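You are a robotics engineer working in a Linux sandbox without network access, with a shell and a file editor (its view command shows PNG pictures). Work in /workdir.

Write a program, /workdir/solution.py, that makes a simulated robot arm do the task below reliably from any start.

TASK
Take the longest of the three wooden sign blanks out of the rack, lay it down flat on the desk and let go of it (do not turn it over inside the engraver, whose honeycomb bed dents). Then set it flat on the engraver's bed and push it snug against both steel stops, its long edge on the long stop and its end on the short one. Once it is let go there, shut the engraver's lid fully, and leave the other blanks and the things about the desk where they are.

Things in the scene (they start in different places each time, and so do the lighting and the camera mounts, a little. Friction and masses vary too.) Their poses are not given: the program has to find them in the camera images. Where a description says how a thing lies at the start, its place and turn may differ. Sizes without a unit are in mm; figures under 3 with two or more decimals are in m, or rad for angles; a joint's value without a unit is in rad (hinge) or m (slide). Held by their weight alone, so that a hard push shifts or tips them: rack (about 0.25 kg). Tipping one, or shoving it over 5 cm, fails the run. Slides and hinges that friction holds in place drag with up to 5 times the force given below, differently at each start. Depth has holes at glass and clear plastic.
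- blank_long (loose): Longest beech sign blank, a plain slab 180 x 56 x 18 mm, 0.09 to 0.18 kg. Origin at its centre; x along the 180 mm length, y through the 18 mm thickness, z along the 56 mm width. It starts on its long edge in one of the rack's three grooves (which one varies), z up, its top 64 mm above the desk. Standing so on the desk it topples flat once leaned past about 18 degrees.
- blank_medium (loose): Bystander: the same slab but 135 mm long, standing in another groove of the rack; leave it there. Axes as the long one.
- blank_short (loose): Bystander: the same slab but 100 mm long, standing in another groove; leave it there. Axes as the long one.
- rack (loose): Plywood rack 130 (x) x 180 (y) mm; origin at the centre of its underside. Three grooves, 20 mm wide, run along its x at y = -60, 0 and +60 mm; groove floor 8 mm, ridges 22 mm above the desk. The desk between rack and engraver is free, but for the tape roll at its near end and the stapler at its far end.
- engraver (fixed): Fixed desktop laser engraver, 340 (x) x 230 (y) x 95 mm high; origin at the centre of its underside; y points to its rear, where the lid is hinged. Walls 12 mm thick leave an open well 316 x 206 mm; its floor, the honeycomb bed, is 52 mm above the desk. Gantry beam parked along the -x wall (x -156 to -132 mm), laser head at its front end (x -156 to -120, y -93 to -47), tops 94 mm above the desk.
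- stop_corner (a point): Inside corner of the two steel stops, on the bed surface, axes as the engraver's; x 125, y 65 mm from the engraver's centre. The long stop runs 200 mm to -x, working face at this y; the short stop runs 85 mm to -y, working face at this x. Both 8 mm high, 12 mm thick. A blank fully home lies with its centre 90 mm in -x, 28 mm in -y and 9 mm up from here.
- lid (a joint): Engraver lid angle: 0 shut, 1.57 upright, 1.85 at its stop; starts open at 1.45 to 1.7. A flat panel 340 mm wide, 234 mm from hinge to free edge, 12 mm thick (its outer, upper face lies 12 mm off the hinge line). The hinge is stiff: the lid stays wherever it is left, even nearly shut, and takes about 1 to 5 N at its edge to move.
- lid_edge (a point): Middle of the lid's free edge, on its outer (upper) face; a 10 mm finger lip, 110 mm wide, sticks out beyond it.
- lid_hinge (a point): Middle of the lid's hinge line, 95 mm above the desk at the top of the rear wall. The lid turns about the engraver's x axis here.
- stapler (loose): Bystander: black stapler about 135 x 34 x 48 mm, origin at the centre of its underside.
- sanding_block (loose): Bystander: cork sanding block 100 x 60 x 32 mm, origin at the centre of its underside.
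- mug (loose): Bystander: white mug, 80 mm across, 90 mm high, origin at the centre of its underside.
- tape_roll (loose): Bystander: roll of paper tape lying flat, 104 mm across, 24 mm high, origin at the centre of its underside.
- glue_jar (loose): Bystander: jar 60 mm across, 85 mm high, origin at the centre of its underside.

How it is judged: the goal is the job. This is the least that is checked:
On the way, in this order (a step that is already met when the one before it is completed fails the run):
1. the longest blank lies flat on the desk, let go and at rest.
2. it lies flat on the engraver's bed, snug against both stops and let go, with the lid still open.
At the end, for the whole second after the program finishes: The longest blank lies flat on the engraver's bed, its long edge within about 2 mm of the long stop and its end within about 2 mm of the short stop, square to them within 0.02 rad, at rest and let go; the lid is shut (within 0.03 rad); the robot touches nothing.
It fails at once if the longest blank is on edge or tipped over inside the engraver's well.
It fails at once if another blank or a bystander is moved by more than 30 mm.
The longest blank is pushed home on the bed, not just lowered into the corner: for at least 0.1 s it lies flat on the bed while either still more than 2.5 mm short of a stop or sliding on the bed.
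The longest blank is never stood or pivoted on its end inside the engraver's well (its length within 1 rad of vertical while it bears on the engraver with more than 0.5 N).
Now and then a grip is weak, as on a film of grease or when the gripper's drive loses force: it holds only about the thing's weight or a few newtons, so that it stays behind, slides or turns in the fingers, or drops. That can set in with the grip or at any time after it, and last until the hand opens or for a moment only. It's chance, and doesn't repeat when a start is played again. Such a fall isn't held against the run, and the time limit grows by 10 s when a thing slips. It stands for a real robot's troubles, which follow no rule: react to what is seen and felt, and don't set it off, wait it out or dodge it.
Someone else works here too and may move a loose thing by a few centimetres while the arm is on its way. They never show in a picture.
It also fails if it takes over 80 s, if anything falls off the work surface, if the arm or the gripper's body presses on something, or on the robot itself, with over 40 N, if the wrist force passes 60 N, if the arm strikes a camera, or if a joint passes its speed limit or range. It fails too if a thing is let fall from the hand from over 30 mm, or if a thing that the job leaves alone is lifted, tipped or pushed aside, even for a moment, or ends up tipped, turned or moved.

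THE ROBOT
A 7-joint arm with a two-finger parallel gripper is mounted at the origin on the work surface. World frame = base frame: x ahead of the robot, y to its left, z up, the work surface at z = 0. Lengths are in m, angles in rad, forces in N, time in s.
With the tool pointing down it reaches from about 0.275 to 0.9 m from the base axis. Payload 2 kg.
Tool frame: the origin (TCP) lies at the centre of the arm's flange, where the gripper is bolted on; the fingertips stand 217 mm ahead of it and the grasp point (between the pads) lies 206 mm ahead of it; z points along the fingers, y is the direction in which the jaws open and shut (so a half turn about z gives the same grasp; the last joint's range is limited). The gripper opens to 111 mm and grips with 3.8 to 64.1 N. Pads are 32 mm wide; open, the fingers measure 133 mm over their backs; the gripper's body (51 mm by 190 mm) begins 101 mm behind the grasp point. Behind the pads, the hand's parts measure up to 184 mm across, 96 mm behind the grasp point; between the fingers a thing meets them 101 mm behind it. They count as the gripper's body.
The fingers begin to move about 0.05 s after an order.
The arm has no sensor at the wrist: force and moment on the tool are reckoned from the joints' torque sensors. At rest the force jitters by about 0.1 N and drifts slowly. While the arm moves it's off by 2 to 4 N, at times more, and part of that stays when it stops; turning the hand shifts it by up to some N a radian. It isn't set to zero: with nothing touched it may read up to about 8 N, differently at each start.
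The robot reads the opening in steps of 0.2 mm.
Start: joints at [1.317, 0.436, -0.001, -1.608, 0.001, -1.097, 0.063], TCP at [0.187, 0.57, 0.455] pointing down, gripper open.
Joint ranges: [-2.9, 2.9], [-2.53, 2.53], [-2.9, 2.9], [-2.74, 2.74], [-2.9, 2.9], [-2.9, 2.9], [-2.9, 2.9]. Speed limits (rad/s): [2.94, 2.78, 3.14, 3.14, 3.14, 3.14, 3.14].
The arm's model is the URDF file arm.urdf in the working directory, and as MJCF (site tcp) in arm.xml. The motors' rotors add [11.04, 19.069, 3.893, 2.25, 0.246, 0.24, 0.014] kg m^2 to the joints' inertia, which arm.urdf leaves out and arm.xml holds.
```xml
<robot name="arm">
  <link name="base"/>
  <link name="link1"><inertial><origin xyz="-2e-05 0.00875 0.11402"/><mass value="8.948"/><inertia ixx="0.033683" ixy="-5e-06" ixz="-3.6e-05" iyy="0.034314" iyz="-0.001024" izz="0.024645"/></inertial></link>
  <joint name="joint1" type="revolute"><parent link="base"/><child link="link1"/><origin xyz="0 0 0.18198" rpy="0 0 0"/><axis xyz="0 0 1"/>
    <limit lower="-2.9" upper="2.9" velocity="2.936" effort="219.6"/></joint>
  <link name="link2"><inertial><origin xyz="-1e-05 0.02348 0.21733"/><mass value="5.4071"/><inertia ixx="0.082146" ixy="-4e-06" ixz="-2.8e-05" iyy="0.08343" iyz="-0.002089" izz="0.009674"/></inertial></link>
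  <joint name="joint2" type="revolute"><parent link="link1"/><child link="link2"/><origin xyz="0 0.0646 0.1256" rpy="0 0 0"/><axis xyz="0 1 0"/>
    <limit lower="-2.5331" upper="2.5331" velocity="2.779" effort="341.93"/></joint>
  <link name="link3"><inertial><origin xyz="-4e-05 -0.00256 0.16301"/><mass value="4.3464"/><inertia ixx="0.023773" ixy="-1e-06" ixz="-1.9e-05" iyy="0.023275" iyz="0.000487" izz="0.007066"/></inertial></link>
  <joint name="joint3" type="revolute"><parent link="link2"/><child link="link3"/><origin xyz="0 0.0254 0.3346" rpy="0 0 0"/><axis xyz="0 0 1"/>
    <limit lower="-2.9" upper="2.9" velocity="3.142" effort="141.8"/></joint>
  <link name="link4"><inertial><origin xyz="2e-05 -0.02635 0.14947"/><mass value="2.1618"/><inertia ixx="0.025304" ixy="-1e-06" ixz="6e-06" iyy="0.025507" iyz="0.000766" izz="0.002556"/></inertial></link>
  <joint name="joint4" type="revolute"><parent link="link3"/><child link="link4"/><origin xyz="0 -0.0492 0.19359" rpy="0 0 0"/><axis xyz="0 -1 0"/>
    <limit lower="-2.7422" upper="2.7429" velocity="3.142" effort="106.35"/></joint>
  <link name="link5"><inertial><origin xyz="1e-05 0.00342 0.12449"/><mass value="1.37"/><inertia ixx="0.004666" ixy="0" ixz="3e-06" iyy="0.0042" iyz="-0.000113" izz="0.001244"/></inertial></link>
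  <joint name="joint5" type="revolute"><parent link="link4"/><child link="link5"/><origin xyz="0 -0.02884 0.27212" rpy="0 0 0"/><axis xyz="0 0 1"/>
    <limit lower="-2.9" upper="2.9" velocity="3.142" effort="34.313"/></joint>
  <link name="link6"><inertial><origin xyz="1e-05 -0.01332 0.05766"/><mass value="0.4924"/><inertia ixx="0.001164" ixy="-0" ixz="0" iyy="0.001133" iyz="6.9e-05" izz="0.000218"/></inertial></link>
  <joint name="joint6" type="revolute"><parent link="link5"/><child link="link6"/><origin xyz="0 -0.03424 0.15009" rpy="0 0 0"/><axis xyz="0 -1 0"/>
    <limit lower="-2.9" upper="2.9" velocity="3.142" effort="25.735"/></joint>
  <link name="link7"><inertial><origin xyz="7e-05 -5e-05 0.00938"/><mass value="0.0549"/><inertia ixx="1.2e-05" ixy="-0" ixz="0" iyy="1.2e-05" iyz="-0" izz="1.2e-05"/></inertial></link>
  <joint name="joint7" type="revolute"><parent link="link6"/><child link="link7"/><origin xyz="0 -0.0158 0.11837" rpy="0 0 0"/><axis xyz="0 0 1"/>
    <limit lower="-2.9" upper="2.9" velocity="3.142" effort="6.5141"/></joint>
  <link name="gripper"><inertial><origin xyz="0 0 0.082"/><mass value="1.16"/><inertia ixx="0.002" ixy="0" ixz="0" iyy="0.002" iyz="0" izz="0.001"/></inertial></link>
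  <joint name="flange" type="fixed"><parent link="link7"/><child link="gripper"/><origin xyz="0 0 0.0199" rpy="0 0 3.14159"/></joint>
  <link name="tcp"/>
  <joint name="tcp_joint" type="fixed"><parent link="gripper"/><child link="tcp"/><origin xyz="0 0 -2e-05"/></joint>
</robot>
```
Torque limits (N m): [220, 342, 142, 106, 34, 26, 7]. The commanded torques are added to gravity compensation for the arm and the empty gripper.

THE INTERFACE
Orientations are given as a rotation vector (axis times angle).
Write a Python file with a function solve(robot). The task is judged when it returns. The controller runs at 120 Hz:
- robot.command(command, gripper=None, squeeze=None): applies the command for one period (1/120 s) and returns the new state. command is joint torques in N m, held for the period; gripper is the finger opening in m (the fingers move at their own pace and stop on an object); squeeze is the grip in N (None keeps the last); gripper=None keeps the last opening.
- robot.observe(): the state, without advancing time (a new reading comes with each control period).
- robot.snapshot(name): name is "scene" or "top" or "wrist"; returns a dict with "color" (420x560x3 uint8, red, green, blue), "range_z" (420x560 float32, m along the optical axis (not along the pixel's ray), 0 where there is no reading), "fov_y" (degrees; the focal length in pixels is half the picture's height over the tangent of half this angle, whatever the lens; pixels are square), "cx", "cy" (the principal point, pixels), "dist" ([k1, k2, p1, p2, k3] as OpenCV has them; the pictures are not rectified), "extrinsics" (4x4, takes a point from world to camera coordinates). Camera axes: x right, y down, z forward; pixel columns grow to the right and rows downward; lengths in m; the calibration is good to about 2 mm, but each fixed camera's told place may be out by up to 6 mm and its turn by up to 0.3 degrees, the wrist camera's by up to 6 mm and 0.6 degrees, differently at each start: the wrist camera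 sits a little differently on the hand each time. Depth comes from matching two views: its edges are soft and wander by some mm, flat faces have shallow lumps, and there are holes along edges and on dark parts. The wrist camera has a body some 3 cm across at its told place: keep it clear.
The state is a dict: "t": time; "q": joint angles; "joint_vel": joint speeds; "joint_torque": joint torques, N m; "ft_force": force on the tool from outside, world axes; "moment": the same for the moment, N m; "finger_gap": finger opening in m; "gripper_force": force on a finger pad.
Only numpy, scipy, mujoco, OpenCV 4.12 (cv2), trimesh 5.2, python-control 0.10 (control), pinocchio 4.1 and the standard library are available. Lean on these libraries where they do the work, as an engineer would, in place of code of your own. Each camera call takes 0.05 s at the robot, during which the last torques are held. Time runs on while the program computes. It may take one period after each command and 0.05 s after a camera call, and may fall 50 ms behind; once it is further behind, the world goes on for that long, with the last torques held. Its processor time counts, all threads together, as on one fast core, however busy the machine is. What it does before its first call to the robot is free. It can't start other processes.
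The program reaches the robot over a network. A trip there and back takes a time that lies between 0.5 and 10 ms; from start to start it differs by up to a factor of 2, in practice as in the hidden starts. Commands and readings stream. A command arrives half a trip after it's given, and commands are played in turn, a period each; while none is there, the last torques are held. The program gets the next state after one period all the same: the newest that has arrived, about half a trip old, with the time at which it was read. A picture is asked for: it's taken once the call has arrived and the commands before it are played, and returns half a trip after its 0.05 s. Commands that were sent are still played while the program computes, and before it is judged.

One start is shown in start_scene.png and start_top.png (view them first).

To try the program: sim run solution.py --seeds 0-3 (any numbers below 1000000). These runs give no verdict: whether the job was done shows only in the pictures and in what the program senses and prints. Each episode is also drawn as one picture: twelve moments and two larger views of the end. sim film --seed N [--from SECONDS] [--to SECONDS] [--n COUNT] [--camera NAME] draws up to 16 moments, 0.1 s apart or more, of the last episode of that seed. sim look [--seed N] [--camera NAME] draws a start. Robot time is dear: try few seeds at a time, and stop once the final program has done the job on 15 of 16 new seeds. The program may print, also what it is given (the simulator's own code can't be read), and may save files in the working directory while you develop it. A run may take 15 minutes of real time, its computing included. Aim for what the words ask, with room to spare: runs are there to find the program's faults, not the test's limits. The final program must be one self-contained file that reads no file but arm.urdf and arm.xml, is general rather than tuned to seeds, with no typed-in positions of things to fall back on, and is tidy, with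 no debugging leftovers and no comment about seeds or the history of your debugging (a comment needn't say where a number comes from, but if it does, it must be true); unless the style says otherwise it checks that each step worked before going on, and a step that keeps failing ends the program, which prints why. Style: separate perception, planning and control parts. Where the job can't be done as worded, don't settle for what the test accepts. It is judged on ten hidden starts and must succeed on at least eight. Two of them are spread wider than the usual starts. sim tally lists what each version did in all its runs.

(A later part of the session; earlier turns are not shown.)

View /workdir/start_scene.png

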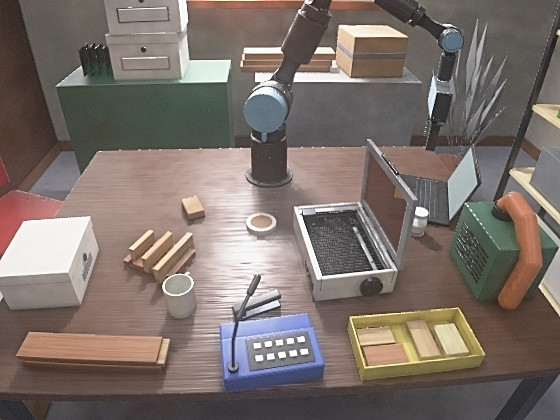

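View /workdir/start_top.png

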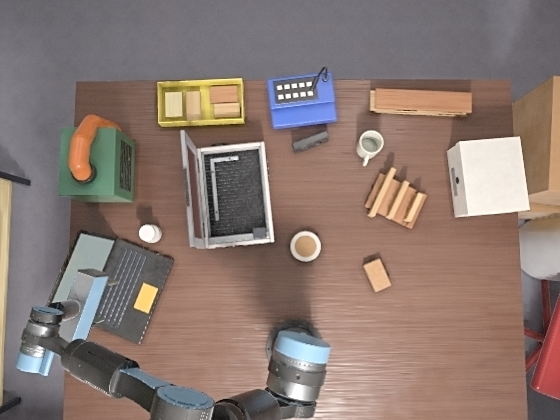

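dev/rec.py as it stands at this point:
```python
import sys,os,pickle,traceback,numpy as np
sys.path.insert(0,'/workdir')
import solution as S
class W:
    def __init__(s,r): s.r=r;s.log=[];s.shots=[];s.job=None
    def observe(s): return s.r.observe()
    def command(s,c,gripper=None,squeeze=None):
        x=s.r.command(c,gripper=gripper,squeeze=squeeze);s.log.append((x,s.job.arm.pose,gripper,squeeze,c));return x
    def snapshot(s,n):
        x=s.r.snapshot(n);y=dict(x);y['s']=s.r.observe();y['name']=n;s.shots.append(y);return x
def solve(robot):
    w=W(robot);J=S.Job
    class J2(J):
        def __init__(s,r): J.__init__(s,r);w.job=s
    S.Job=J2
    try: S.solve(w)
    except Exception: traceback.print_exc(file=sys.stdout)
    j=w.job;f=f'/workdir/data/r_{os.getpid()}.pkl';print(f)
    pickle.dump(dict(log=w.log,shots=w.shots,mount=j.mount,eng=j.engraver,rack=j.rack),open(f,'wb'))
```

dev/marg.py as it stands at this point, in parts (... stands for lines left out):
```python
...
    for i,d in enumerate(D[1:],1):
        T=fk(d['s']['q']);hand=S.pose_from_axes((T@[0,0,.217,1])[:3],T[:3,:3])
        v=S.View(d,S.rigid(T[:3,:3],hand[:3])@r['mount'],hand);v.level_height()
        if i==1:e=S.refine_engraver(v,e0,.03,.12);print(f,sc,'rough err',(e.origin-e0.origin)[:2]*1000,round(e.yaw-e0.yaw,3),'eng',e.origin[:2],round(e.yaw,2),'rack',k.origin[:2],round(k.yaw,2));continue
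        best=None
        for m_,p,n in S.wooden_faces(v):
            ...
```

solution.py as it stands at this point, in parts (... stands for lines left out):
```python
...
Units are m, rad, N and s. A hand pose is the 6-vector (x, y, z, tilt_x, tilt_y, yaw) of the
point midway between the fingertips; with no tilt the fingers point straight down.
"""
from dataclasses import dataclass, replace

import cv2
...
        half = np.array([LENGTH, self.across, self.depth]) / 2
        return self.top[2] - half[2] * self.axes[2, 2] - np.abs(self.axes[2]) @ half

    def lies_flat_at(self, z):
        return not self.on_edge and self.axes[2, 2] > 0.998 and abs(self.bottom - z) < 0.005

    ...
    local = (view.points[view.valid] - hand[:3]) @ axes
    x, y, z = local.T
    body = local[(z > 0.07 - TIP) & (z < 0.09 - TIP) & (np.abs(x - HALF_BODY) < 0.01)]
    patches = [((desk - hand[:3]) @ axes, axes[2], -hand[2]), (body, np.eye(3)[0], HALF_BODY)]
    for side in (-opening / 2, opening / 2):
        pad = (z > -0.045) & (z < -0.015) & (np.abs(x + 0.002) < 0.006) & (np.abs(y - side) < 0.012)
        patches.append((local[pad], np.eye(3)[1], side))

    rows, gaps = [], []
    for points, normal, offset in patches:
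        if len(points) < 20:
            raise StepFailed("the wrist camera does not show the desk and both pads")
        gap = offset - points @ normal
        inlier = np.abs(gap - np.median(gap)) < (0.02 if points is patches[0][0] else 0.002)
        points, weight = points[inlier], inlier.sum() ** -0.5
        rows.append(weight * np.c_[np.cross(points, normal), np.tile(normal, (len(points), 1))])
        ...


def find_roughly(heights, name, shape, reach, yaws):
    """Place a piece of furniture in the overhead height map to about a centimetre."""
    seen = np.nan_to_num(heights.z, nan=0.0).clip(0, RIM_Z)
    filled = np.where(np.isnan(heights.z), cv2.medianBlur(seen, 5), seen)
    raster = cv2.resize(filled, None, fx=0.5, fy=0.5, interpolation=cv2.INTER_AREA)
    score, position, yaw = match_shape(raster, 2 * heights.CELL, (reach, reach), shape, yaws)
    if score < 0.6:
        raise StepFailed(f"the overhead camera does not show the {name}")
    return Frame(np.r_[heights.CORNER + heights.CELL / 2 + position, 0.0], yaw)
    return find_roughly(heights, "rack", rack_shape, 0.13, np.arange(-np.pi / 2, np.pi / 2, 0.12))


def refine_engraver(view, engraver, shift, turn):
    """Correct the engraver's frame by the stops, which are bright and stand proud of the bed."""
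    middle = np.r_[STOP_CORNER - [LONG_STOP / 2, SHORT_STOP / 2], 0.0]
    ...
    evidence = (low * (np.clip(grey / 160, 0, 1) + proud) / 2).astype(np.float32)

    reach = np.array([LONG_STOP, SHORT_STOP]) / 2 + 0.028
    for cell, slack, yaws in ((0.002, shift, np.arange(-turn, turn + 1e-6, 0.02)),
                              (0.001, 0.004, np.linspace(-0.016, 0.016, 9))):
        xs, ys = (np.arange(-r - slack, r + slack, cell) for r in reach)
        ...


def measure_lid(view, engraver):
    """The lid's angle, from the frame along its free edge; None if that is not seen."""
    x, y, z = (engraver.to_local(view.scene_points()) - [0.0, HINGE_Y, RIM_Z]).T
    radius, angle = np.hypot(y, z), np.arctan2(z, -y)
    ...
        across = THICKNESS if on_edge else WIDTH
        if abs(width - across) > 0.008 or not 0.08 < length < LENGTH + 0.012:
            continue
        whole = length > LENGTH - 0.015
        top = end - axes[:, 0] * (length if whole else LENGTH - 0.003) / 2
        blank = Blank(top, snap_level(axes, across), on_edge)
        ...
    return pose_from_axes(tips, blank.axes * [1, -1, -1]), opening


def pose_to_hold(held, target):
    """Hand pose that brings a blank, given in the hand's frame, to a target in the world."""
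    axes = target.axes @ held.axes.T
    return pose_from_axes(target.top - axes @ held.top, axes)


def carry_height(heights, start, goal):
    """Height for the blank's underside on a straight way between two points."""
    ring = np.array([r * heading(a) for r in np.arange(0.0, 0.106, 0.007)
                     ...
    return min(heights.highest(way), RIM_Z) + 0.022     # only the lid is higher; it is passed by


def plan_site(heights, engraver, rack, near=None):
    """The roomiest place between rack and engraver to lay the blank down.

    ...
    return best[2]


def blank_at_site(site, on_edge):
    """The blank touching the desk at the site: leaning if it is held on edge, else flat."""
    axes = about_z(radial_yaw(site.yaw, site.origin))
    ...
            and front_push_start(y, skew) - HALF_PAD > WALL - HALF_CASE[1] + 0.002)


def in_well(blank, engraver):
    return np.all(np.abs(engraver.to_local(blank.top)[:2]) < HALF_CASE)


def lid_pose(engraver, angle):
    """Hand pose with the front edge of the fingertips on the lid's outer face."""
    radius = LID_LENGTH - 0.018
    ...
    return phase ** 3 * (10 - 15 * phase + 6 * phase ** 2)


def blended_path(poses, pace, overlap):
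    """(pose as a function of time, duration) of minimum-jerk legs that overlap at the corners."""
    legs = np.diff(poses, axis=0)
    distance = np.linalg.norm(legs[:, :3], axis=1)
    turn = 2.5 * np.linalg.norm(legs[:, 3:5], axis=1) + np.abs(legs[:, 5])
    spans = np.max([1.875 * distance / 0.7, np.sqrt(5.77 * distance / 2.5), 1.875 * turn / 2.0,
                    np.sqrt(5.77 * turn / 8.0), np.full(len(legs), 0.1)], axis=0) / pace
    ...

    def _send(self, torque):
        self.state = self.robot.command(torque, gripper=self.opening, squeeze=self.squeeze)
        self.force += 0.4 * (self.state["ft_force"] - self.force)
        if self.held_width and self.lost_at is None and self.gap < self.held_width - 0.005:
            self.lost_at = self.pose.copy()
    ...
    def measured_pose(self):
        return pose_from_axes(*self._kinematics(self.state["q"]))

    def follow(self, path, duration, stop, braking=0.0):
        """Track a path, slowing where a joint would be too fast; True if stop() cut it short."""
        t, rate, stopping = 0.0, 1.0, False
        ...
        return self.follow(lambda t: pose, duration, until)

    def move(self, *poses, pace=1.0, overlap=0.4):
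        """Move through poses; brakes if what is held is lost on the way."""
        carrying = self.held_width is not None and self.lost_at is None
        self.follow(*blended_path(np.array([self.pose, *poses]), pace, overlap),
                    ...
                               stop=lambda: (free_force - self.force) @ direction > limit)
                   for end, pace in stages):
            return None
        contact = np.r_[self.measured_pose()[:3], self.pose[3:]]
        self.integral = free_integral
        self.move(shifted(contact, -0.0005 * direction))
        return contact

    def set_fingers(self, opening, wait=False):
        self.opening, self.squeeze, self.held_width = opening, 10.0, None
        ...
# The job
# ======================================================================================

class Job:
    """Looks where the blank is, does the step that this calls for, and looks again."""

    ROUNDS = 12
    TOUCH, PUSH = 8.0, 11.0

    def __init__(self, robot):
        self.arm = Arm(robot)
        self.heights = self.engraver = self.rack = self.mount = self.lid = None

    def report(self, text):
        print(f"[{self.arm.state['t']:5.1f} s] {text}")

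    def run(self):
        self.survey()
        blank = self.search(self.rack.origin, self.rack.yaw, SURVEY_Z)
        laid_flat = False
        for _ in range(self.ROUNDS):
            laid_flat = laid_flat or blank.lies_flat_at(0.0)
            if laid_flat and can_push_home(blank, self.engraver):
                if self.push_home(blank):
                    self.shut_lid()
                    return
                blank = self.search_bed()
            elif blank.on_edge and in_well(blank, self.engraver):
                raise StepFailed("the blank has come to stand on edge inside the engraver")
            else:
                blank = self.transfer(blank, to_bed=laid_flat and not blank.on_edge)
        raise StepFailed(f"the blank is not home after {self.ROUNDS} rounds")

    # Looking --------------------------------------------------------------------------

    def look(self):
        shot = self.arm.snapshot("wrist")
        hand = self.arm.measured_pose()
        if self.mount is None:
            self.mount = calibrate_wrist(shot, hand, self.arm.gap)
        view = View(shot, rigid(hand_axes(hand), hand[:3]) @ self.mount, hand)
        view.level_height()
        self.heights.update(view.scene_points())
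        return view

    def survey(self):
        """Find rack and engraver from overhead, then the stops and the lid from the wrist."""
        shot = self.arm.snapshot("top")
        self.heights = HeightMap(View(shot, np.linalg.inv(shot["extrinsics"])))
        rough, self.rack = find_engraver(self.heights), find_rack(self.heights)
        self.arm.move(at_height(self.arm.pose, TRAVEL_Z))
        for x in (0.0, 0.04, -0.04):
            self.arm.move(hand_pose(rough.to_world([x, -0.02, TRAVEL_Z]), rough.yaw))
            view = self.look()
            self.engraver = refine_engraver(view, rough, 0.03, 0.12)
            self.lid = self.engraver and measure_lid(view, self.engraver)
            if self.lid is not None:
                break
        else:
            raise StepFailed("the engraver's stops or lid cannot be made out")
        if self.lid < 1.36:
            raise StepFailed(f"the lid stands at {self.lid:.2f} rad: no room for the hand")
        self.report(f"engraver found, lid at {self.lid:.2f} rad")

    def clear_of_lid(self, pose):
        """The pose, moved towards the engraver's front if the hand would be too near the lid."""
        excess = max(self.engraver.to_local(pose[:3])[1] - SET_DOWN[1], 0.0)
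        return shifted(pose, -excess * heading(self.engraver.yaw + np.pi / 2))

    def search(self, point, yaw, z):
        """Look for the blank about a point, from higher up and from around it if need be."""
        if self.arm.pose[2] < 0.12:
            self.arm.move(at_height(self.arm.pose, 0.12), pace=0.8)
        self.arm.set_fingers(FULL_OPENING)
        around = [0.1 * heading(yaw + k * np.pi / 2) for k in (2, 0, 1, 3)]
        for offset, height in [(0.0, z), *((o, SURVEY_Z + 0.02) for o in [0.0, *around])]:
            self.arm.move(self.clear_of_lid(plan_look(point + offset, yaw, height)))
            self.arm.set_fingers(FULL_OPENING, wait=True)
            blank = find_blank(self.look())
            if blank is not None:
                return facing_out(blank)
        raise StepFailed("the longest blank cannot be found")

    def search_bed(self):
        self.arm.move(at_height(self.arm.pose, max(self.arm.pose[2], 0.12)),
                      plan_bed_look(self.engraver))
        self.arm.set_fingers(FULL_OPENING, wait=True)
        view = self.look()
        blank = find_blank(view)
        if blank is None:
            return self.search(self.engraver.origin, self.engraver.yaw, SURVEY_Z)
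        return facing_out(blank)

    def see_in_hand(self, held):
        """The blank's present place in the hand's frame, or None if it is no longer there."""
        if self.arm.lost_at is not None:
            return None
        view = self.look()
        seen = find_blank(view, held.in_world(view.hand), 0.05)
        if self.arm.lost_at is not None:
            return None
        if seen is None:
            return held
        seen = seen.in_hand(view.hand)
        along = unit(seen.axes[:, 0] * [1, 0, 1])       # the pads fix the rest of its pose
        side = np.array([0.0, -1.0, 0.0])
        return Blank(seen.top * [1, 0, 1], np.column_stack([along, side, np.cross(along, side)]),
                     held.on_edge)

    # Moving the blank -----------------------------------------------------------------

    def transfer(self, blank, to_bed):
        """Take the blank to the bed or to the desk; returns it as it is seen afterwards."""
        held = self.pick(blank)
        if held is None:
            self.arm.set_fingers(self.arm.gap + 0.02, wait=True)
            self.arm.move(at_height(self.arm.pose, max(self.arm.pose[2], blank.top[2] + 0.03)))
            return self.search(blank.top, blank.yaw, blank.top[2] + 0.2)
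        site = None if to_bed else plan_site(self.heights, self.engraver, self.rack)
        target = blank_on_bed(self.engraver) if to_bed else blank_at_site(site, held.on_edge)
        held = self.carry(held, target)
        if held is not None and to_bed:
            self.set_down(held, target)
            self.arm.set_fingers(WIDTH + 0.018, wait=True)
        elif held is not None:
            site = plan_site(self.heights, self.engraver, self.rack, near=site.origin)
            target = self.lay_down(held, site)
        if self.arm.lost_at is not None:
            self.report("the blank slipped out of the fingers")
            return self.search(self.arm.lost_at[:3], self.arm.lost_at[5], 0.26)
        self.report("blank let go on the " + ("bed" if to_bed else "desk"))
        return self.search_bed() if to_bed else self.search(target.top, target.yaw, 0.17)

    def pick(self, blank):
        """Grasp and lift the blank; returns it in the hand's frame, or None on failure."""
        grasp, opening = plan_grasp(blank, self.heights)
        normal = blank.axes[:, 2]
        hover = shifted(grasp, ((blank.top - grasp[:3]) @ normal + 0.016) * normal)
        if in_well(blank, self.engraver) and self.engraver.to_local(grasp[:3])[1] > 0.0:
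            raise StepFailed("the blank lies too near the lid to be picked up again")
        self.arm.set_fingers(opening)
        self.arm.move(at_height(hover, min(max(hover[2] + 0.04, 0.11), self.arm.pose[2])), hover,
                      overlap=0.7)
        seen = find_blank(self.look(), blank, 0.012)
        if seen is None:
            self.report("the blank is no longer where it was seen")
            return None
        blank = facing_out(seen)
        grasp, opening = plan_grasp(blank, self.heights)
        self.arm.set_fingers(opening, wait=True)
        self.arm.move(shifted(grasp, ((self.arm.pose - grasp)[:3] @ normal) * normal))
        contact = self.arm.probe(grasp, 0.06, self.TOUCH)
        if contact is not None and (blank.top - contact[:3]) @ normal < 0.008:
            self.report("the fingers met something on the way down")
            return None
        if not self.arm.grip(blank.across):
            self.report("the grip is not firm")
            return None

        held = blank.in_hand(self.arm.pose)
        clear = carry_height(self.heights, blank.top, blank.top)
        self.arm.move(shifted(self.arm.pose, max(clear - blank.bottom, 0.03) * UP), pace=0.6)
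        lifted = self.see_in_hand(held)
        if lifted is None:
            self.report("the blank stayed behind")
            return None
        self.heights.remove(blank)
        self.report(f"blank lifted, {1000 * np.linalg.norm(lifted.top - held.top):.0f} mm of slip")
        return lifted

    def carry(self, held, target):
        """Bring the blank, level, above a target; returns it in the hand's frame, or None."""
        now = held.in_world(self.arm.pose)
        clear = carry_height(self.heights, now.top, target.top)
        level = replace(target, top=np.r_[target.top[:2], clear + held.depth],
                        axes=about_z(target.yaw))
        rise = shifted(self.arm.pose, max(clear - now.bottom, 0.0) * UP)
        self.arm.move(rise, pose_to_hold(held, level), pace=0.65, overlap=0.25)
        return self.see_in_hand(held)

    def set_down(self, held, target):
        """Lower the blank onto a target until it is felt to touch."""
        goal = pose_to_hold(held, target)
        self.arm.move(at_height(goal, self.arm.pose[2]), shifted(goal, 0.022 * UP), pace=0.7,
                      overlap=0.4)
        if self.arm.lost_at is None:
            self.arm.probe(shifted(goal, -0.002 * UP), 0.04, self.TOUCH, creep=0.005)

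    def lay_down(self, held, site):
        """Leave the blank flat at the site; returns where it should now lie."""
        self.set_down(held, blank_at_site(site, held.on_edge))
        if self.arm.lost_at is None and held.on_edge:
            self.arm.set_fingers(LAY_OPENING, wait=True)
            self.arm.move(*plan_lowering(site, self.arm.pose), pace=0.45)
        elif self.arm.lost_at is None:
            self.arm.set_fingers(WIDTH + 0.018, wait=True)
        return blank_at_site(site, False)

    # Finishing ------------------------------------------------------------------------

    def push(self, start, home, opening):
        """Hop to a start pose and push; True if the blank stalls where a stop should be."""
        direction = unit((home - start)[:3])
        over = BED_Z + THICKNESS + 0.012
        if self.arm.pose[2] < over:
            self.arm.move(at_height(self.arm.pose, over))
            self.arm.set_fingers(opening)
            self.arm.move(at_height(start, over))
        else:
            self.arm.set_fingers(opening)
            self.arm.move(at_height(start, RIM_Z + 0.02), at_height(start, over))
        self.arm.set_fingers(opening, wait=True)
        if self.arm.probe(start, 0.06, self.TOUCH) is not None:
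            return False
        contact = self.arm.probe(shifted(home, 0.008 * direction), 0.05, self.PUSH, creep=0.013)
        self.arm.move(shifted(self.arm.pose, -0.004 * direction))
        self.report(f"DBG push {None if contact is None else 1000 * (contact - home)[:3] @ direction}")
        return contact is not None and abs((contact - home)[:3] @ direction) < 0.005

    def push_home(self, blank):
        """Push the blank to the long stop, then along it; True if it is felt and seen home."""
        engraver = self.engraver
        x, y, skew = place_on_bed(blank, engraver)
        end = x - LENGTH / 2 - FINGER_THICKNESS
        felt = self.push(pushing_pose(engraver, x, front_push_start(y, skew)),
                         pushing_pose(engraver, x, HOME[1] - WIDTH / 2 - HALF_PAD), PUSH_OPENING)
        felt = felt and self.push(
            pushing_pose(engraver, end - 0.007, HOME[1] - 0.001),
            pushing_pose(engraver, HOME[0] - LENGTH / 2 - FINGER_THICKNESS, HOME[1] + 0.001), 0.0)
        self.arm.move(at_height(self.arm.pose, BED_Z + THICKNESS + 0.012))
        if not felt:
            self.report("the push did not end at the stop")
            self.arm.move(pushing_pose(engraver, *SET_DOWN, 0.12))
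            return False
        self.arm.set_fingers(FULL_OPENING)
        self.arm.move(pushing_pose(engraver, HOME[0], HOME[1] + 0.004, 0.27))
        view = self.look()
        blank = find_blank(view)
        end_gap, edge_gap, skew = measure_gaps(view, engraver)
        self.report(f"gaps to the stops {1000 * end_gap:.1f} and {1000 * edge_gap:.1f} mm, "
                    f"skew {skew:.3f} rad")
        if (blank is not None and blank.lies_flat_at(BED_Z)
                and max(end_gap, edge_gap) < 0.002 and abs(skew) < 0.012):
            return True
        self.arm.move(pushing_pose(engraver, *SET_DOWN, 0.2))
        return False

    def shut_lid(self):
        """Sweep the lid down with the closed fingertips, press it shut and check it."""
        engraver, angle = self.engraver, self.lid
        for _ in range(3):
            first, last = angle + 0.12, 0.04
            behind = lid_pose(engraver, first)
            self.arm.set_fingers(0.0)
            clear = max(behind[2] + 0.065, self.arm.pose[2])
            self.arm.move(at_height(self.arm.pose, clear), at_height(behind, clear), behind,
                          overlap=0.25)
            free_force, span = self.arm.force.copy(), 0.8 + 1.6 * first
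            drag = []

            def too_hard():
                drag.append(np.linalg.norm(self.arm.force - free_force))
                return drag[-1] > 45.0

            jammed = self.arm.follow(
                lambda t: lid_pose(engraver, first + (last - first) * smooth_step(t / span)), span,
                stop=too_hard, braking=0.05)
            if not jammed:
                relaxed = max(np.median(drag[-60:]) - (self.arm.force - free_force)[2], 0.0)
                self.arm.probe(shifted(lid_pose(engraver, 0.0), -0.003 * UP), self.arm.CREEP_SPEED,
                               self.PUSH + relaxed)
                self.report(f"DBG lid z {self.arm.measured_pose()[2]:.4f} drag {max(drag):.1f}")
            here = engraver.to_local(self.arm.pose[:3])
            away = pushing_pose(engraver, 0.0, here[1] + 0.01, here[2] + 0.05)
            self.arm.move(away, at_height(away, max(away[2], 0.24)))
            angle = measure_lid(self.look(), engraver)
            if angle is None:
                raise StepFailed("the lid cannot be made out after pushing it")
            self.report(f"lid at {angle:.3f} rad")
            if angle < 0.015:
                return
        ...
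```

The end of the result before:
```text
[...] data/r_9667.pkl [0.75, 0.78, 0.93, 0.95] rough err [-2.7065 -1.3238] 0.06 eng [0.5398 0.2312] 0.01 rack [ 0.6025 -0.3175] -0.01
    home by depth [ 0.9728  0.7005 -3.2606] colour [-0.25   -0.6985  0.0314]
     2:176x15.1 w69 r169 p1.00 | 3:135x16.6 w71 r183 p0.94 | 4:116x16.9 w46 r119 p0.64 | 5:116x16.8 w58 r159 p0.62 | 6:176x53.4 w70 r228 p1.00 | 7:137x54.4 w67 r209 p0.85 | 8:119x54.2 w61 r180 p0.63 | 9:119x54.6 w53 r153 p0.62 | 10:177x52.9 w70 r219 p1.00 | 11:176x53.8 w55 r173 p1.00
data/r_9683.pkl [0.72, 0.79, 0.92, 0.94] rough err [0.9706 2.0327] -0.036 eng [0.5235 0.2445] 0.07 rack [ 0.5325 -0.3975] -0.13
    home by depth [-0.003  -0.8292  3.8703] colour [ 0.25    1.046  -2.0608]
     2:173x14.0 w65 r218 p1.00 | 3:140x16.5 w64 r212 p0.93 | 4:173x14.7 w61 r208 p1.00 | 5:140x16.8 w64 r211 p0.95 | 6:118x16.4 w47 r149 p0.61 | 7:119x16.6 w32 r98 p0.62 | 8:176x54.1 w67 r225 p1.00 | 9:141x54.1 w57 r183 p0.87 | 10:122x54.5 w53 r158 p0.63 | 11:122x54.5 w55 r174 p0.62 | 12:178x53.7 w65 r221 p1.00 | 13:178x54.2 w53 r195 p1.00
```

```bash
cd /workdir; python - <<'E'
s=open('solution.py').read()
def rep(a,b):
    global s
    assert s.count(a)==1,a
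    s=s.replace(a,b)
def between(a,b,new):
    global s
    i=s.index(a);j=s.index(b,i);s=s[:i]+new+s[j:]
rep("whole = length > LENGTH - 0.015","whole = length > LENGTH - 0.02")
rep("if score < 0.6:","if score < 0.5:")
rep('''    patches = [((desk - hand[:3]) @ axes, axes[2], -hand[2]), (body, np.eye(3)[0], HALF_BODY)]
''','''    patches = [((desk - hand[:3]) @ axes, axes[2], -hand[2], 0.02),
               (body, np.eye(3)[0], HALF_BODY, 0.002)]
''')
rep("np.eye(3)[1], side))","np.eye(3)[1], side, 0.002))")
rep("for points, normal, offset in patches:","for points, normal, offset, scatter in patches:")
rep("(0.02 if points is patches[0][0] else 0.002)","scatter")
rep('''    """Place a piece of furniture in the overhead height map to about a centimetre."""''','''    """Place a shape in the overhead height map, to about a centimetre."""''')
rep('''    """The lid's angle, from the frame along its free edge; None if that is not seen."""''',
'''    """The lid's angle, from its frame along the free edge; None if only the bare rim shows."""''')
rep('''    def lies_flat_at(self, z):''','''    @property
    def pitch(self):
        """For a blank given in the hand's frame: how far it is turned between the pads."""
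        return np.arcsin(self.axes[2, 0])

    def lies_flat_at(self, z):''')
between("def pose_to_hold","def carry_height",'''def between_pads(top, pitch, on_edge):
    """A blank in the hand's frame; the pads leave it free only to slide and to pitch."""
    along, side = np.array([np.cos(pitch), 0.0, np.sin(pitch)]), np.array([0.0, -1.0, 0.0])
    return Blank(top * [1, 0, 1], np.column_stack([along, side, np.cross(along, side)]), on_edge)


def pose_to_hold(held, target):
    """Hand pose that brings a held blank to a target, making up for a moderate pitch."""
    held = between_pads(held.top, np.clip(held.pitch, -0.25, 0.25), held.on_edge)
    axes = target.axes @ held.axes.T
    return pose_from_axes(target.top - axes @ held.top, axes)


''')
between("def plan_site","def blank_at_site",'''class SitePlanner:
    """Chooses where to lay the blank down.

    A site is a frame whose x axis is the edge that the blank pivots on; it is laid towards +y.
    """

    BLANK = [(x, y, 0.0) for x in np.linspace(-0.09, 0.09, 9) for y in (-0.018, 0.02, 0.058)]
    FINGERS = [(x, y, 0.0) for x in (-HALF_PAD, HALF_PAD) for y in (-0.025, 0.09)]
    BODY = [(x, y, 0.0) for x in (-HALF_BODY, HALF_BODY) for y in (0.10, 0.13, 0.16, 0.19)]
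    WRIST = [(x, y, 0.0) for x in (-0.08, 0.0, 0.08) for y in (0.13, 0.18, 0.23)]

    def __init__(self, heights):
        self.needs = ((np.array(self.BLANK + self.FINGERS), heights.room(0.010)),
                      (np.array(self.BODY), heights.room(0.055)),
                      (np.array(self.WRIST), heights.room(0.12, unseen_blocks=False)))
        self.index = heights.index

    def room(self, spots, yaw):
        """Least distance from the blank and the leaning hand to anything in their way."""
        return np.min([free[self.index(spots[..., None, :] + shape @ about_z(yaw).T)].min(axis=-1)
                       for shape, free in self.needs], axis=0)

    def choose(self, engraver, rack, current=None):
        """The roomiest site between rack and engraver, unless the current one still has room."""
        if current is not None and self.room(current.origin, current.yaw) > 0.018:
            return current
        front = engraver.to_world([0.0, -HALF_CASE[1], 0.0])
        middle = (front + rack.origin + 0.09 * unit(front - rack.origin)) / 2
        steps = np.arange(-0.14, 0.141, 0.01)
        spots = middle + np.array([(x, y, 0.0) for x in steps for y in steps])
        best = (-np.inf, 0.0, None)
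        for yaw in engraver.yaw + np.arange(0, 2 * np.pi, np.pi / 12):
            if heading(yaw + np.pi / 2) @ unit(middle) < -0.35:
                continue    # leaning towards the base would put the wrist at its singularity
            room = self.room(spots, yaw)
            merit = (np.minimum(room, 0.045) - 0.05 * np.linalg.norm(spots - middle, axis=1)
                     - 0.008 * abs(half_turn_near(yaw - engraver.yaw, 0.0)))
            pick = merit.argmax()
            if merit[pick] > best[0]:
                best = (merit[pick], room[pick], Frame(spots[pick], yaw))
        if best[1] < 0.005:
            raise StepFailed("there is no room on the desk to lay the blank down")
        return best[2]


''')
rep("turn = 2.5 * np.linalg.norm(legs[:, 3:5], axis=1) + np.abs(legs[:, 5])","turn = np.hypot(2.0 * np.linalg.norm(legs[:, 3:5], axis=1), legs[:, 5])")
rep("self.force += 0.4 *","self.force += 0.5 *")
between('''        """Move through poses; brakes''',"    def probe",'''        """Move through poses; brakes if what is held is lost, gives up on a collision."""
        carrying = self.held_width is not None and self.lost_at is None
        limit = np.linalg.norm(self.force) + 25.0

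        def collided():
            return np.linalg.norm(self.force) > limit

        def lost():
            return carrying and self.lost_at is not None

        stopped = self.follow(*blended_path(np.array([self.pose, *poses]), pace, overlap),
                              stop=lambda: lost() or collided(), braking=0.15)
        if stopped and not lost():
            self._give_way(self.integral)
            raise StepFailed("the hand ran into something")

    def _give_way(self, integral, relief=np.zeros(3)):
        """Take the force off a contact by moving the reference to where the hand is."""
        contact = np.r_[self.measured_pose()[:3], self.pose[3:]]
        self.integral = integral
        self.follow(*blended_path(np.array([self.pose, shifted(contact, relief)]), 1.0, 0.0))
        return contact

''')
rep('''        contact = np.r_[self.measured_pose()[:3], self.pose[3:]]
        self.integral = free_integral
        self.move(shifted(contact, -0.0005 * direction))
        return contact
''','''        return self._give_way(free_integral, -0.0005 * direction)
''')
rep("def follow(self, path, duration, stop, braking=0.0):","def follow(self, path, duration, stop=lambda: False, braking=0.0):")
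rep("def _give_way(self, integral, relief=np.zeros(3)):","def _give_way(self, integral, relief=(0.0, 0.0, 0.0)):")
between("class Job:","def solve",'''class Job:
    """Looks where the blank is, does the step that this calls for, and looks again."""

    TRIES = 4
    TOUCH, PUSH, JAM = 8.0, 11.0, 45.0
    APPROACH_SPEED = 0.045

    def __init__(self, robot):
        self.arm = Arm(robot)
        self.heights = self.engraver = self.rack = self.mount = self.lid = None
        self.setbacks = Counter()

    def report(self, text):
        print(f"[{self.arm.state['t']:5.1f} s] {text}")

    def setback(self, reason):
        """Note a failed step, and give up if it keeps failing."""
        self.setbacks[reason] += 1
        if self.setbacks[reason] >= self.TRIES:
            raise StepFailed(f"{reason} ({self.TRIES} times)")
        self.report(f"{reason}; trying again")

    def run(self):
        self.survey()
        blank = self.search(self.rack.origin, self.rack.yaw, SURVEY_Z)
        laid_flat = False
        while True:
            laid_flat = laid_flat or blank.lies_flat_at(0.0)
            if not (laid_flat and can_push_home(blank, self.engraver)):
                blank = self.transfer(blank, to_bed=laid_flat and not blank.on_edge)
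            elif self.push_home(blank):
                break
            else:
                blank = self.search_bed()
        self.shut_lid()

    # Looking --------------------------------------------------------------------------

    def look(self):
        shot = self.arm.snapshot("wrist")
        hand = self.arm.measured_pose()
        if self.mount is None:
            self.mount = calibrate_wrist(shot, hand, self.arm.gap)
        view = View(shot, rigid(hand_axes(hand), hand[:3]) @ self.mount, hand)
        view.level_height()
        self.heights.update(view.scene_points())
        return view

    def survey(self):
        """Find rack and engraver from overhead, then the stops and the lid from the wrist."""
        shot = self.arm.snapshot("top")
        self.heights = HeightMap(View(shot, np.linalg.inv(shot["extrinsics"])))
        rough, self.rack = find_engraver(self.heights), find_rack(self.heights)
        self.arm.move(at_height(self.arm.pose, TRAVEL_Z))
        for x, y in ((0.0, -0.02), (0.04, 0.02), (-0.03, 0.04), (0.02, -0.05)):
            self.arm.move(hand_pose(rough.to_world([x, y, TRAVEL_Z]), rough.yaw))
            view = self.look()
            self.engraver = refine_engraver(view, rough)
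            if self.engraver is not None:
                self.lid = measure_lid(view, self.engraver)
                if self.lid is not None:
                    break
            self.setback("the engraver's stops or lid cannot be made out")
        if self.lid < 1.3:
            raise StepFailed(f"the lid stands at {self.lid:.2f} rad: no room for the hand")
        self.report(f"engraver found, lid at {self.lid:.2f} rad")

    def search(self, point, yaw, z):
        """Look for the blank about a point, from higher up and from around it if need be."""
        if self.arm.pose[2] < 0.12:
            self.arm.move(at_height(self.arm.pose, 0.12), pace=0.8)
        around = [0.1 * heading(yaw + k * np.pi / 2) for k in (2, 0, 1, 3)]
        for offset, height in [(0.0, z), *((o, SURVEY_Z + 0.02) for o in [0.0, *around])]:
            self.arm.set_fingers(FULL_OPENING)
            self.arm.move(clear_of_lid(plan_look(point + offset, yaw, height), self.engraver))
            self.arm.set_fingers(FULL_OPENING, wait=True)
            blank = find_blank(self.look())
            if blank is not None:
                return facing_out(blank)
        raise StepFailed("the longest blank cannot be found")

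    def search_bed(self):
        self.arm.move(at_height(self.arm.pose, max(self.arm.pose[2], 0.12)),
                      plan_bed_look(self.engraver))
        self.arm.set_fingers(FULL_OPENING, wait=True)
        blank = find_blank(self.look())
        if blank is None:
            return self.search(self.engraver.origin, self.engraver.yaw, SURVEY_Z)
        return facing_out(blank)

    def see_in_hand(self, held):
        """The blank's present place in the hand's frame, or None if it is not seen there."""
        if self.arm.lost_at is not None:
            return None
        view = self.look()
        seen = find_blank(view, held.in_world(view.hand), 0.05)
        if seen is None:
            return None
        seen = seen.in_hand(view.hand)
        return between_pads(seen.top, seen.pitch, held.on_edge)

    # Moving the blank -----------------------------------------------------------------

    def transfer(self, blank, to_bed):
        """Take the blank to the bed or to the desk; returns it as it is seen afterwards."""
        held = self.pick(blank)
        if held is None:
            self.arm.set_fingers(max(self.arm.gap, blank.across + 0.014), wait=True)
            self.arm.move(shifted(self.arm.pose, 0.025 * blank.axes[:, 2]), pace=0.6)
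            return self.search(blank.top, blank.yaw, blank.top[2] + 0.2)
        self.report("blank picked up")

        if to_bed:
            target = blank_on_bed(self.engraver)
            self.set_down(self.carry(held, target), target)
        else:
            target = self.lay_down(held)
        if self.arm.lost_at is not None:
            self.setback("the blank slipped out of the fingers")
            return self.search(self.arm.lost_at[:3], self.arm.lost_at[5], 0.26)

        blank = self.search_bed() if to_bed else self.search(target.top, target.yaw, 0.17)
        if can_push_home(blank, self.engraver) if to_bed else blank.lies_flat_at(0.0):
            self.report("blank lies flat on the " + ("bed" if to_bed else "desk"))
        else:
            self.setback("the blank does not lie as it should after letting go")
        return blank

    def pick(self, blank):
        """Grasp and lift the blank; returns it in the hand's frame, or None on failure."""
        grasp, opening = plan_grasp(blank, self.heights)
        if self.engraver.to_local(grasp[:3])[1] > lid_limit(self.lid):
            raise StepFailed("the blank lies too near the lid to be picked up")
        normal = blank.axes[:, 2]
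        hover = shifted(grasp, ((blank.top - grasp[:3]) @ normal + 0.016) * normal)
        above = at_height(hover, min(max(hover[2] + 0.04, 0.13), self.arm.pose[2]))
        self.arm.set_fingers(opening)
        self.arm.move(above, hover, overlap=0.6)
        seen = find_blank(self.look(), blank, 0.014)
        if seen is None:
            return self.setback("the blank is no longer where it was seen")

        blank, normal = seen, seen.axes[:, 2]
        grasp, opening = plan_grasp(blank, self.heights)
        self.arm.set_fingers(opening, wait=True)
        self.arm.move(shifted(grasp, ((blank.top - grasp[:3]) @ normal + 0.008) * normal), pace=0.7)
        contact = self.arm.probe(grasp, self.APPROACH_SPEED, self.TOUCH)
        if contact is not None and (blank.top - contact[:3]) @ normal < 0.008:
            return self.setback("the fingers met something on the way down")
        if not self.arm.grip(blank.across):
            return self.setback("the grip is not firm")
        return self.lift(blank)

    def lift(self, blank):
        """Raise the gripped blank clear of its neighbours; put it back if the grip gives."""
        grasp = self.arm.pose
        held = blank.in_hand(grasp)
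        clear = carry_height(self.heights, blank.top, blank.top)
        self.arm.move(shifted(grasp, max(clear - blank.bottom, 0.03) * UP), pace=0.6)
        lifted = self.see_in_hand(held)
        if self.arm.lost_at is not None:
            return self.setback("the blank stayed behind")
        if (lifted is None or not self.arm.grips_firmly() or abs(lifted.pitch - held.pitch) > 0.1
                or lifted.top[2] - held.top[2] > 0.004):
            self.arm.probe(grasp, self.APPROACH_SPEED, self.TOUCH, creep=0.003)
            return self.setback("the blank was not held securely and is put back")
        self.heights.remove(blank)
        return lifted

    def carry(self, held, target):
        """Bring the blank, level, above a target; returns it in the hand's frame."""
        now = held.in_world(self.arm.pose)
        clear = carry_height(self.heights, now.top, target.top)
        level = replace(target, top=np.r_[target.top[:2], clear + held.depth],
                        axes=about_z(target.yaw))
        rise = shifted(self.arm.pose, max(clear - now.bottom, 0.0) * UP)
        self.arm.move(rise, pose_to_hold(held, level), pace=0.65, overlap=0.25)
        return self.see_in_hand(held) or held

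    def set_down(self, held, target):
        """Lower the blank onto a target until it is felt to touch, and open the fingers."""
        goal = pose_to_hold(held, target)
        sag = max(target.bottom - held.in_world(goal).bottom, 0.0)
        if self.arm.lost_at is None:
            self.arm.move(at_height(goal, self.arm.pose[2]), shifted(goal, (0.022 + sag) * UP),
                          pace=0.75)
        if self.arm.lost_at is None:
            self.arm.probe(shifted(goal, -0.002 * UP), 0.04, self.TOUCH, creep=0.005)
        if self.arm.lost_at is None:
            self.arm.set_fingers(LAY_OPENING if held.on_edge else WIDTH + 0.018, wait=True)

    def lay_down(self, held):
        """Leave the blank flat on the desk; returns where it should now lie."""
        site = SitePlanner(self.heights).choose(self.engraver, self.rack)
        held = self.carry(held, blank_at_site(site, held.on_edge))
        site = SitePlanner(self.heights).choose(self.engraver, self.rack, current=site)
        self.set_down(held, blank_at_site(site, held.on_edge))
        if self.arm.lost_at is None and held.on_edge:
            self.arm.move(*plan_lowering(site, self.arm.pose), pace=0.45)
        return blank_at_site(site, False)

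    # Finishing ------------------------------------------------------------------------

    def push(self, start, home, opening):
        """Hop to a start pose and push; True if the blank stalls where a stop should be."""
        direction = unit((home - start)[:3])
        over = BED_Z + THICKNESS + 0.008
        self.arm.set_fingers(opening)
        if self.arm.pose[2] > RIM_Z:
            self.arm.move(at_height(start, RIM_Z + 0.025), at_height(start, over))
        else:
            self.arm.move(at_height(start, over))
        self.arm.set_fingers(opening, wait=True)
        contact = None
        if self.arm.probe(start, self.APPROACH_SPEED, self.TOUCH) is None:
            contact = self.arm.probe(shifted(home, 0.008 * direction), 0.05, self.PUSH, creep=0.013)
            self.arm.move(shifted(self.arm.pose, -0.004 * direction))
        self.arm.move(at_height(self.arm.pose, over))
        return contact is not None and abs((contact - home)[:3] @ direction) < 0.005

    def push_home(self, blank):
        """Push the blank to the long stop, then along it; True if it is felt and seen home."""
        if not all(self.push(*stroke) for stroke in plan_pushes(blank, self.engraver)):
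            problem = "the push did not end at the stop"
        else:
            self.arm.set_fingers(FULL_OPENING)
            self.arm.move(pushing_pose(self.engraver, HOME[0], HOME[1] + 0.004, 0.27))
            view = self.look()
            blank = find_blank(view)
            end_gap, edge_gap, skew = measure_gaps(view, self.engraver)
            self.report(f"gaps to the stops {1000 * end_gap:.1f} and {1000 * edge_gap:.1f} mm, "
                        f"skew {skew:.3f} rad")
            if (blank is not None and blank.lies_flat_at(BED_Z)
                    and max(end_gap, edge_gap) < 0.0018 and abs(skew) < 0.012):
                return True
            problem = "the blank is not snug against the stops"
        self.setback(problem)
        z = max(self.arm.pose[2], 0.12)
        self.arm.move(at_height(self.arm.pose, z), pushing_pose(self.engraver, *SET_DOWN, z))
        return False

    def sweep_lid(self, first):
        """Bring the lid down from an angle with the closed fingertips and press it shut."""
        free_force, drag = self.arm.force.copy(), []

        def jammed():
            drag.append(np.linalg.norm(self.arm.force - free_force))
            return drag[-1] > self.JAM

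        if not self.arm.follow(*lid_path(self.engraver, first, 0.035), jammed, braking=0.05):
            relaxed = max(np.median(drag[-60:]) - drag[-1], 0.0)
            self.arm.probe(shifted(lid_pose(self.engraver, 0.0), -0.003 * UP),
                           self.arm.CREEP_SPEED, self.PUSH + relaxed)

    def shut_lid(self):
        angle = max(self.lid, np.pi / 2)
        while True:
            behind = lid_pose(self.engraver, angle + 0.12)
            clear = max(behind[2] + 0.065, self.arm.pose[2])
            self.arm.set_fingers(0.0)
            self.arm.move(at_height(self.arm.pose, clear), at_height(behind, clear), behind,
                          overlap=0.25)
            self.sweep_lid(angle + 0.12)
            _, y, z = self.engraver.to_local(self.arm.pose[:3])
            away = pushing_pose(self.engraver, 0.0, y + 0.01, z + 0.05)
            self.arm.move(away, at_height(away, max(away[2], 0.24)))
            angle = measure_lid(self.look(), self.engraver)
            if angle is None:
                raise StepFailed("the lid cannot be made out after pushing it")
            self.report(f"lid at {angle:.3f} rad")
            if angle < 0.015:
                return
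            self.setback("the lid is not shut")


''')
rep("from dataclasses import","from collections import Counter\nfrom dataclasses import")
rep("def refine_engraver(view, engraver, shift, turn):","def refine_engraver(view, engraver):")
rep("((0.002, shift, np.arange(-turn, turn + 1e-6, 0.02)),","((0.002, 0.035, np.linspace(-0.16, 0.16, 17)),")
between("def in_well","def lid_pose",'''def plan_pushes(blank, engraver):
    """(start, end, opening) of the stroke to the long stop and of the one along it.

    The first uses two spread fingers, which square the blank. The second drifts slightly
    towards the long stop to keep the blank against it.
    """
    x, y, skew = place_on_bed(blank, engraver)
    reach = LENGTH / 2 + FINGER_THICKNESS
    return [(pushing_pose(engraver, x, front_push_start(y, skew)),
             pushing_pose(engraver, x, HOME[1] - WIDTH / 2 - HALF_PAD), PUSH_OPENING),
            (pushing_pose(engraver, x - reach - 0.008, HOME[1] - 0.001),
             pushing_pose(engraver, HOME[0] - reach, HOME[1] + 0.001), 0.0)]


def lid_limit(angle):
    """Rearmost y in the engraver at which a grasping hand's body clears the open lid."""
    return HINGE_Y - LID_LENGTH * max(np.cos(angle), 0.0) - 0.10


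def clear_of_lid(pose, engraver):
    """The pose, moved towards the engraver's front if the hand would be too near the lid."""
    excess = max(engraver.to_local(pose[:3])[1] - SET_DOWN[1], 0.0)
    return shifted(pose, -excess * heading(engraver.yaw + np.pi / 2))


''')
rep('''def blended_path(''','''def lid_path(engraver, first, last):
    """(pose as a function of time, duration) of the arc between two angles of the lid."""
    duration = 0.8 + 1.6 * first
    return (lambda t: lid_pose(engraver, first + (last - first) * smooth_step(t / duration)),
            duration)


def blended_path(''')
rep('''        """Move through poses; brakes if what is held is lost, gives up on a collision."""''','''        """Move through poses; brakes if what is held is lost, and gives up on a collision."""''')
open('solution.py','w').write(s)
E
sed -i 's/S.refine_engraver(v,e0,.03,.12)/S.refine_engraver(v,e0)/' dev/marg.py
cat > dev/drop.py <<'E'
# Development only: forces the fingers open once to exercise the recovery code.
import sys,os,numpy as np
sys.path.insert(0,'/workdir/dev');sys.path.insert(0,'/workdir')
import rec,solution as S
def make(cond):
    class W(rec.W):
        t0=None
        def command(s,c,gripper=None,squeeze=None):
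            a=s.job.arm
            if s.t0 is None and a.held_width and cond(s.job,a): s.t0=a.state['t'];print('   DROP',s.t0,a.pose.round(3))
            if s.t0 is not None and a.state['t']<s.t0+.07: gripper=.111
            return super().command(c,gripper,squeeze)
    rec.W=W
    return rec.solve
E
mk(){ printf "import sys;sys.path.insert(0,'/workdir/dev')\nimport drop,numpy as np\n_s=drop.make(lambda j,a: $2)\ndef solve(robot): _s(robot)\n" > dev/d_$1.py; }
mk lift "a.held_width<.03 and a.pose[2]>.085"
mk over "a.held_width<.03 and a.pose[2]>.11 and j.rack.to_local(a.pose[:3])[1]>0.035"
mk tilt "a.held_width<.03 and np.hypot(*a.pose[3:5])>.1"
mk wall "a.held_width>.03 and j.engraver.to_local(a.pose[:3])[1]>-.135"
(sim run dev/d_lift.py --seeds 10; sim run dev/d_over.py --seeds 1; sim run dev/d_tilt.py --seeds 12; sim run dev/d_wall.py --seeds 13) 2>&1
```

```text
seed 10: ran (44.68 s, 0.61 s of it while the program computed)
  peaks (forces smoothed over 0.04 s; joint_speed as a share of its limit): {'wrist_N': 18.12, 'joint_speed': 0.6}
  printed:
    [  2.5 s] engraver found, lid at 1.65 rad
       DROP 7.1833 [ 0.471 -0.376  0.086  0.     0.    -0.122]
    [  7.6 s] the blank stayed behind; trying again
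    [ 12.4 s] blank picked up
    [ 19.6 s] blank lies flat on the desk
    [ 22.5 s] blank picked up
    [ 27.2 s] blank lies flat on the bed
    [ 36.4 s] gaps to the stops 0.2 and -0.5 mm, skew -0.005 rad
    [ 43.0 s] lid at -0.002 rad
    [ 43.0 s] done: the blank is home and the lid is shut
    /workdir/data/r_14589.pkl
seed 10 drawn, picture: /workdir/pics/film_13_10.png
1 run
seed 1: ran (34.42 s, 0.5 s of it while the program computed)
  peaks (forces smoothed over 0.04 s; joint_speed as a share of its limit): {'wrist_N': 13.36, 'joint_speed': 0.6}
  printed:
    [  2.4 s] engraver found, lid at 1.60 rad
    [  7.5 s] blank picked up
       DROP 8.25 [ 0.54  -0.222  0.122  0.    -0.     0.2  ]
    [  8.7 s] the blank slipped out of the fingers; trying again
    [ 12.6 s] blank picked up
    [ 17.4 s] blank lies flat on the bed
    [ 26.2 s] gaps to the stops 0.7 and -0.3 mm, skew -0.002 rad
    [ 32.7 s] lid at 0.001 rad
    [ 32.7 s] done: the blank is home and the lid is shut
    /workdir/data/r_15835.pkl
seed 1 drawn, picture: /workdir/pics/film_14_1.png
1 run
seed 12: ran (45.23 s, 0.57 s of it while the program computed)
  peaks (forces smoothed over 0.04 s; joint_speed as a share of its limit): {'wrist_N': 15.83, 'joint_speed': 0.6}
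  printed:
    [  2.4 s] engraver found, lid at 1.53 rad
    [  7.7 s] blank picked up
       DROP 9.9167 [ 0.526 -0.037  0.122  0.1   -0.009 -0.087]
    [ 10.3 s] the blank slipped out of the fingers; trying again
    [ 14.5 s] blank picked up
    [ 20.6 s] blank lies flat on the desk
    [ 23.4 s] blank picked up
    [ 28.3 s] blank lies flat on the bed
    [ 37.0 s] gaps to the stops -0.3 and 0.8 mm, skew 0.004 rad
    [ 43.5 s] lid at 0.001 rad
    [ 43.5 s] done: the blank is home and the lid is shut
    /workdir/data/r_16872.pkl
seed 12 drawn, picture: /workdir/pics/film_15_12.png
1 run
seed 13: ran (43.78 s, 0.67 s of it while the program computed)
  peaks (forces smoothed over 0.04 s; joint_speed as a share of its limit): {'wrist_N': 11.53, 'joint_speed': 0.6}
  printed:
    [  2.4 s] engraver found, lid at 1.56 rad
    [  7.6 s] blank picked up
    [ 14.9 s] blank lies flat on the desk
    [ 17.8 s] blank picked up
       DROP 18.825 [ 0.564  0.102  0.12  -0.    -0.    -0.063]
    [ 19.2 s] the blank slipped out of the fingers; trying again
    [ 23.1 s] blank picked up
    [ 26.7 s] blank lies flat on the bed
    [ 35.6 s] gaps to the stops -0.8 and 0.2 mm, skew 0.001 rad
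    [ 42.0 s] lid at -0.003 rad
    [ 42.0 s] done: the blank is home and the lid is shut
    /workdir/data/r_18206.pkl
seed 13 drawn, picture: /workdir/pics/film_16_13.png
1 run
```

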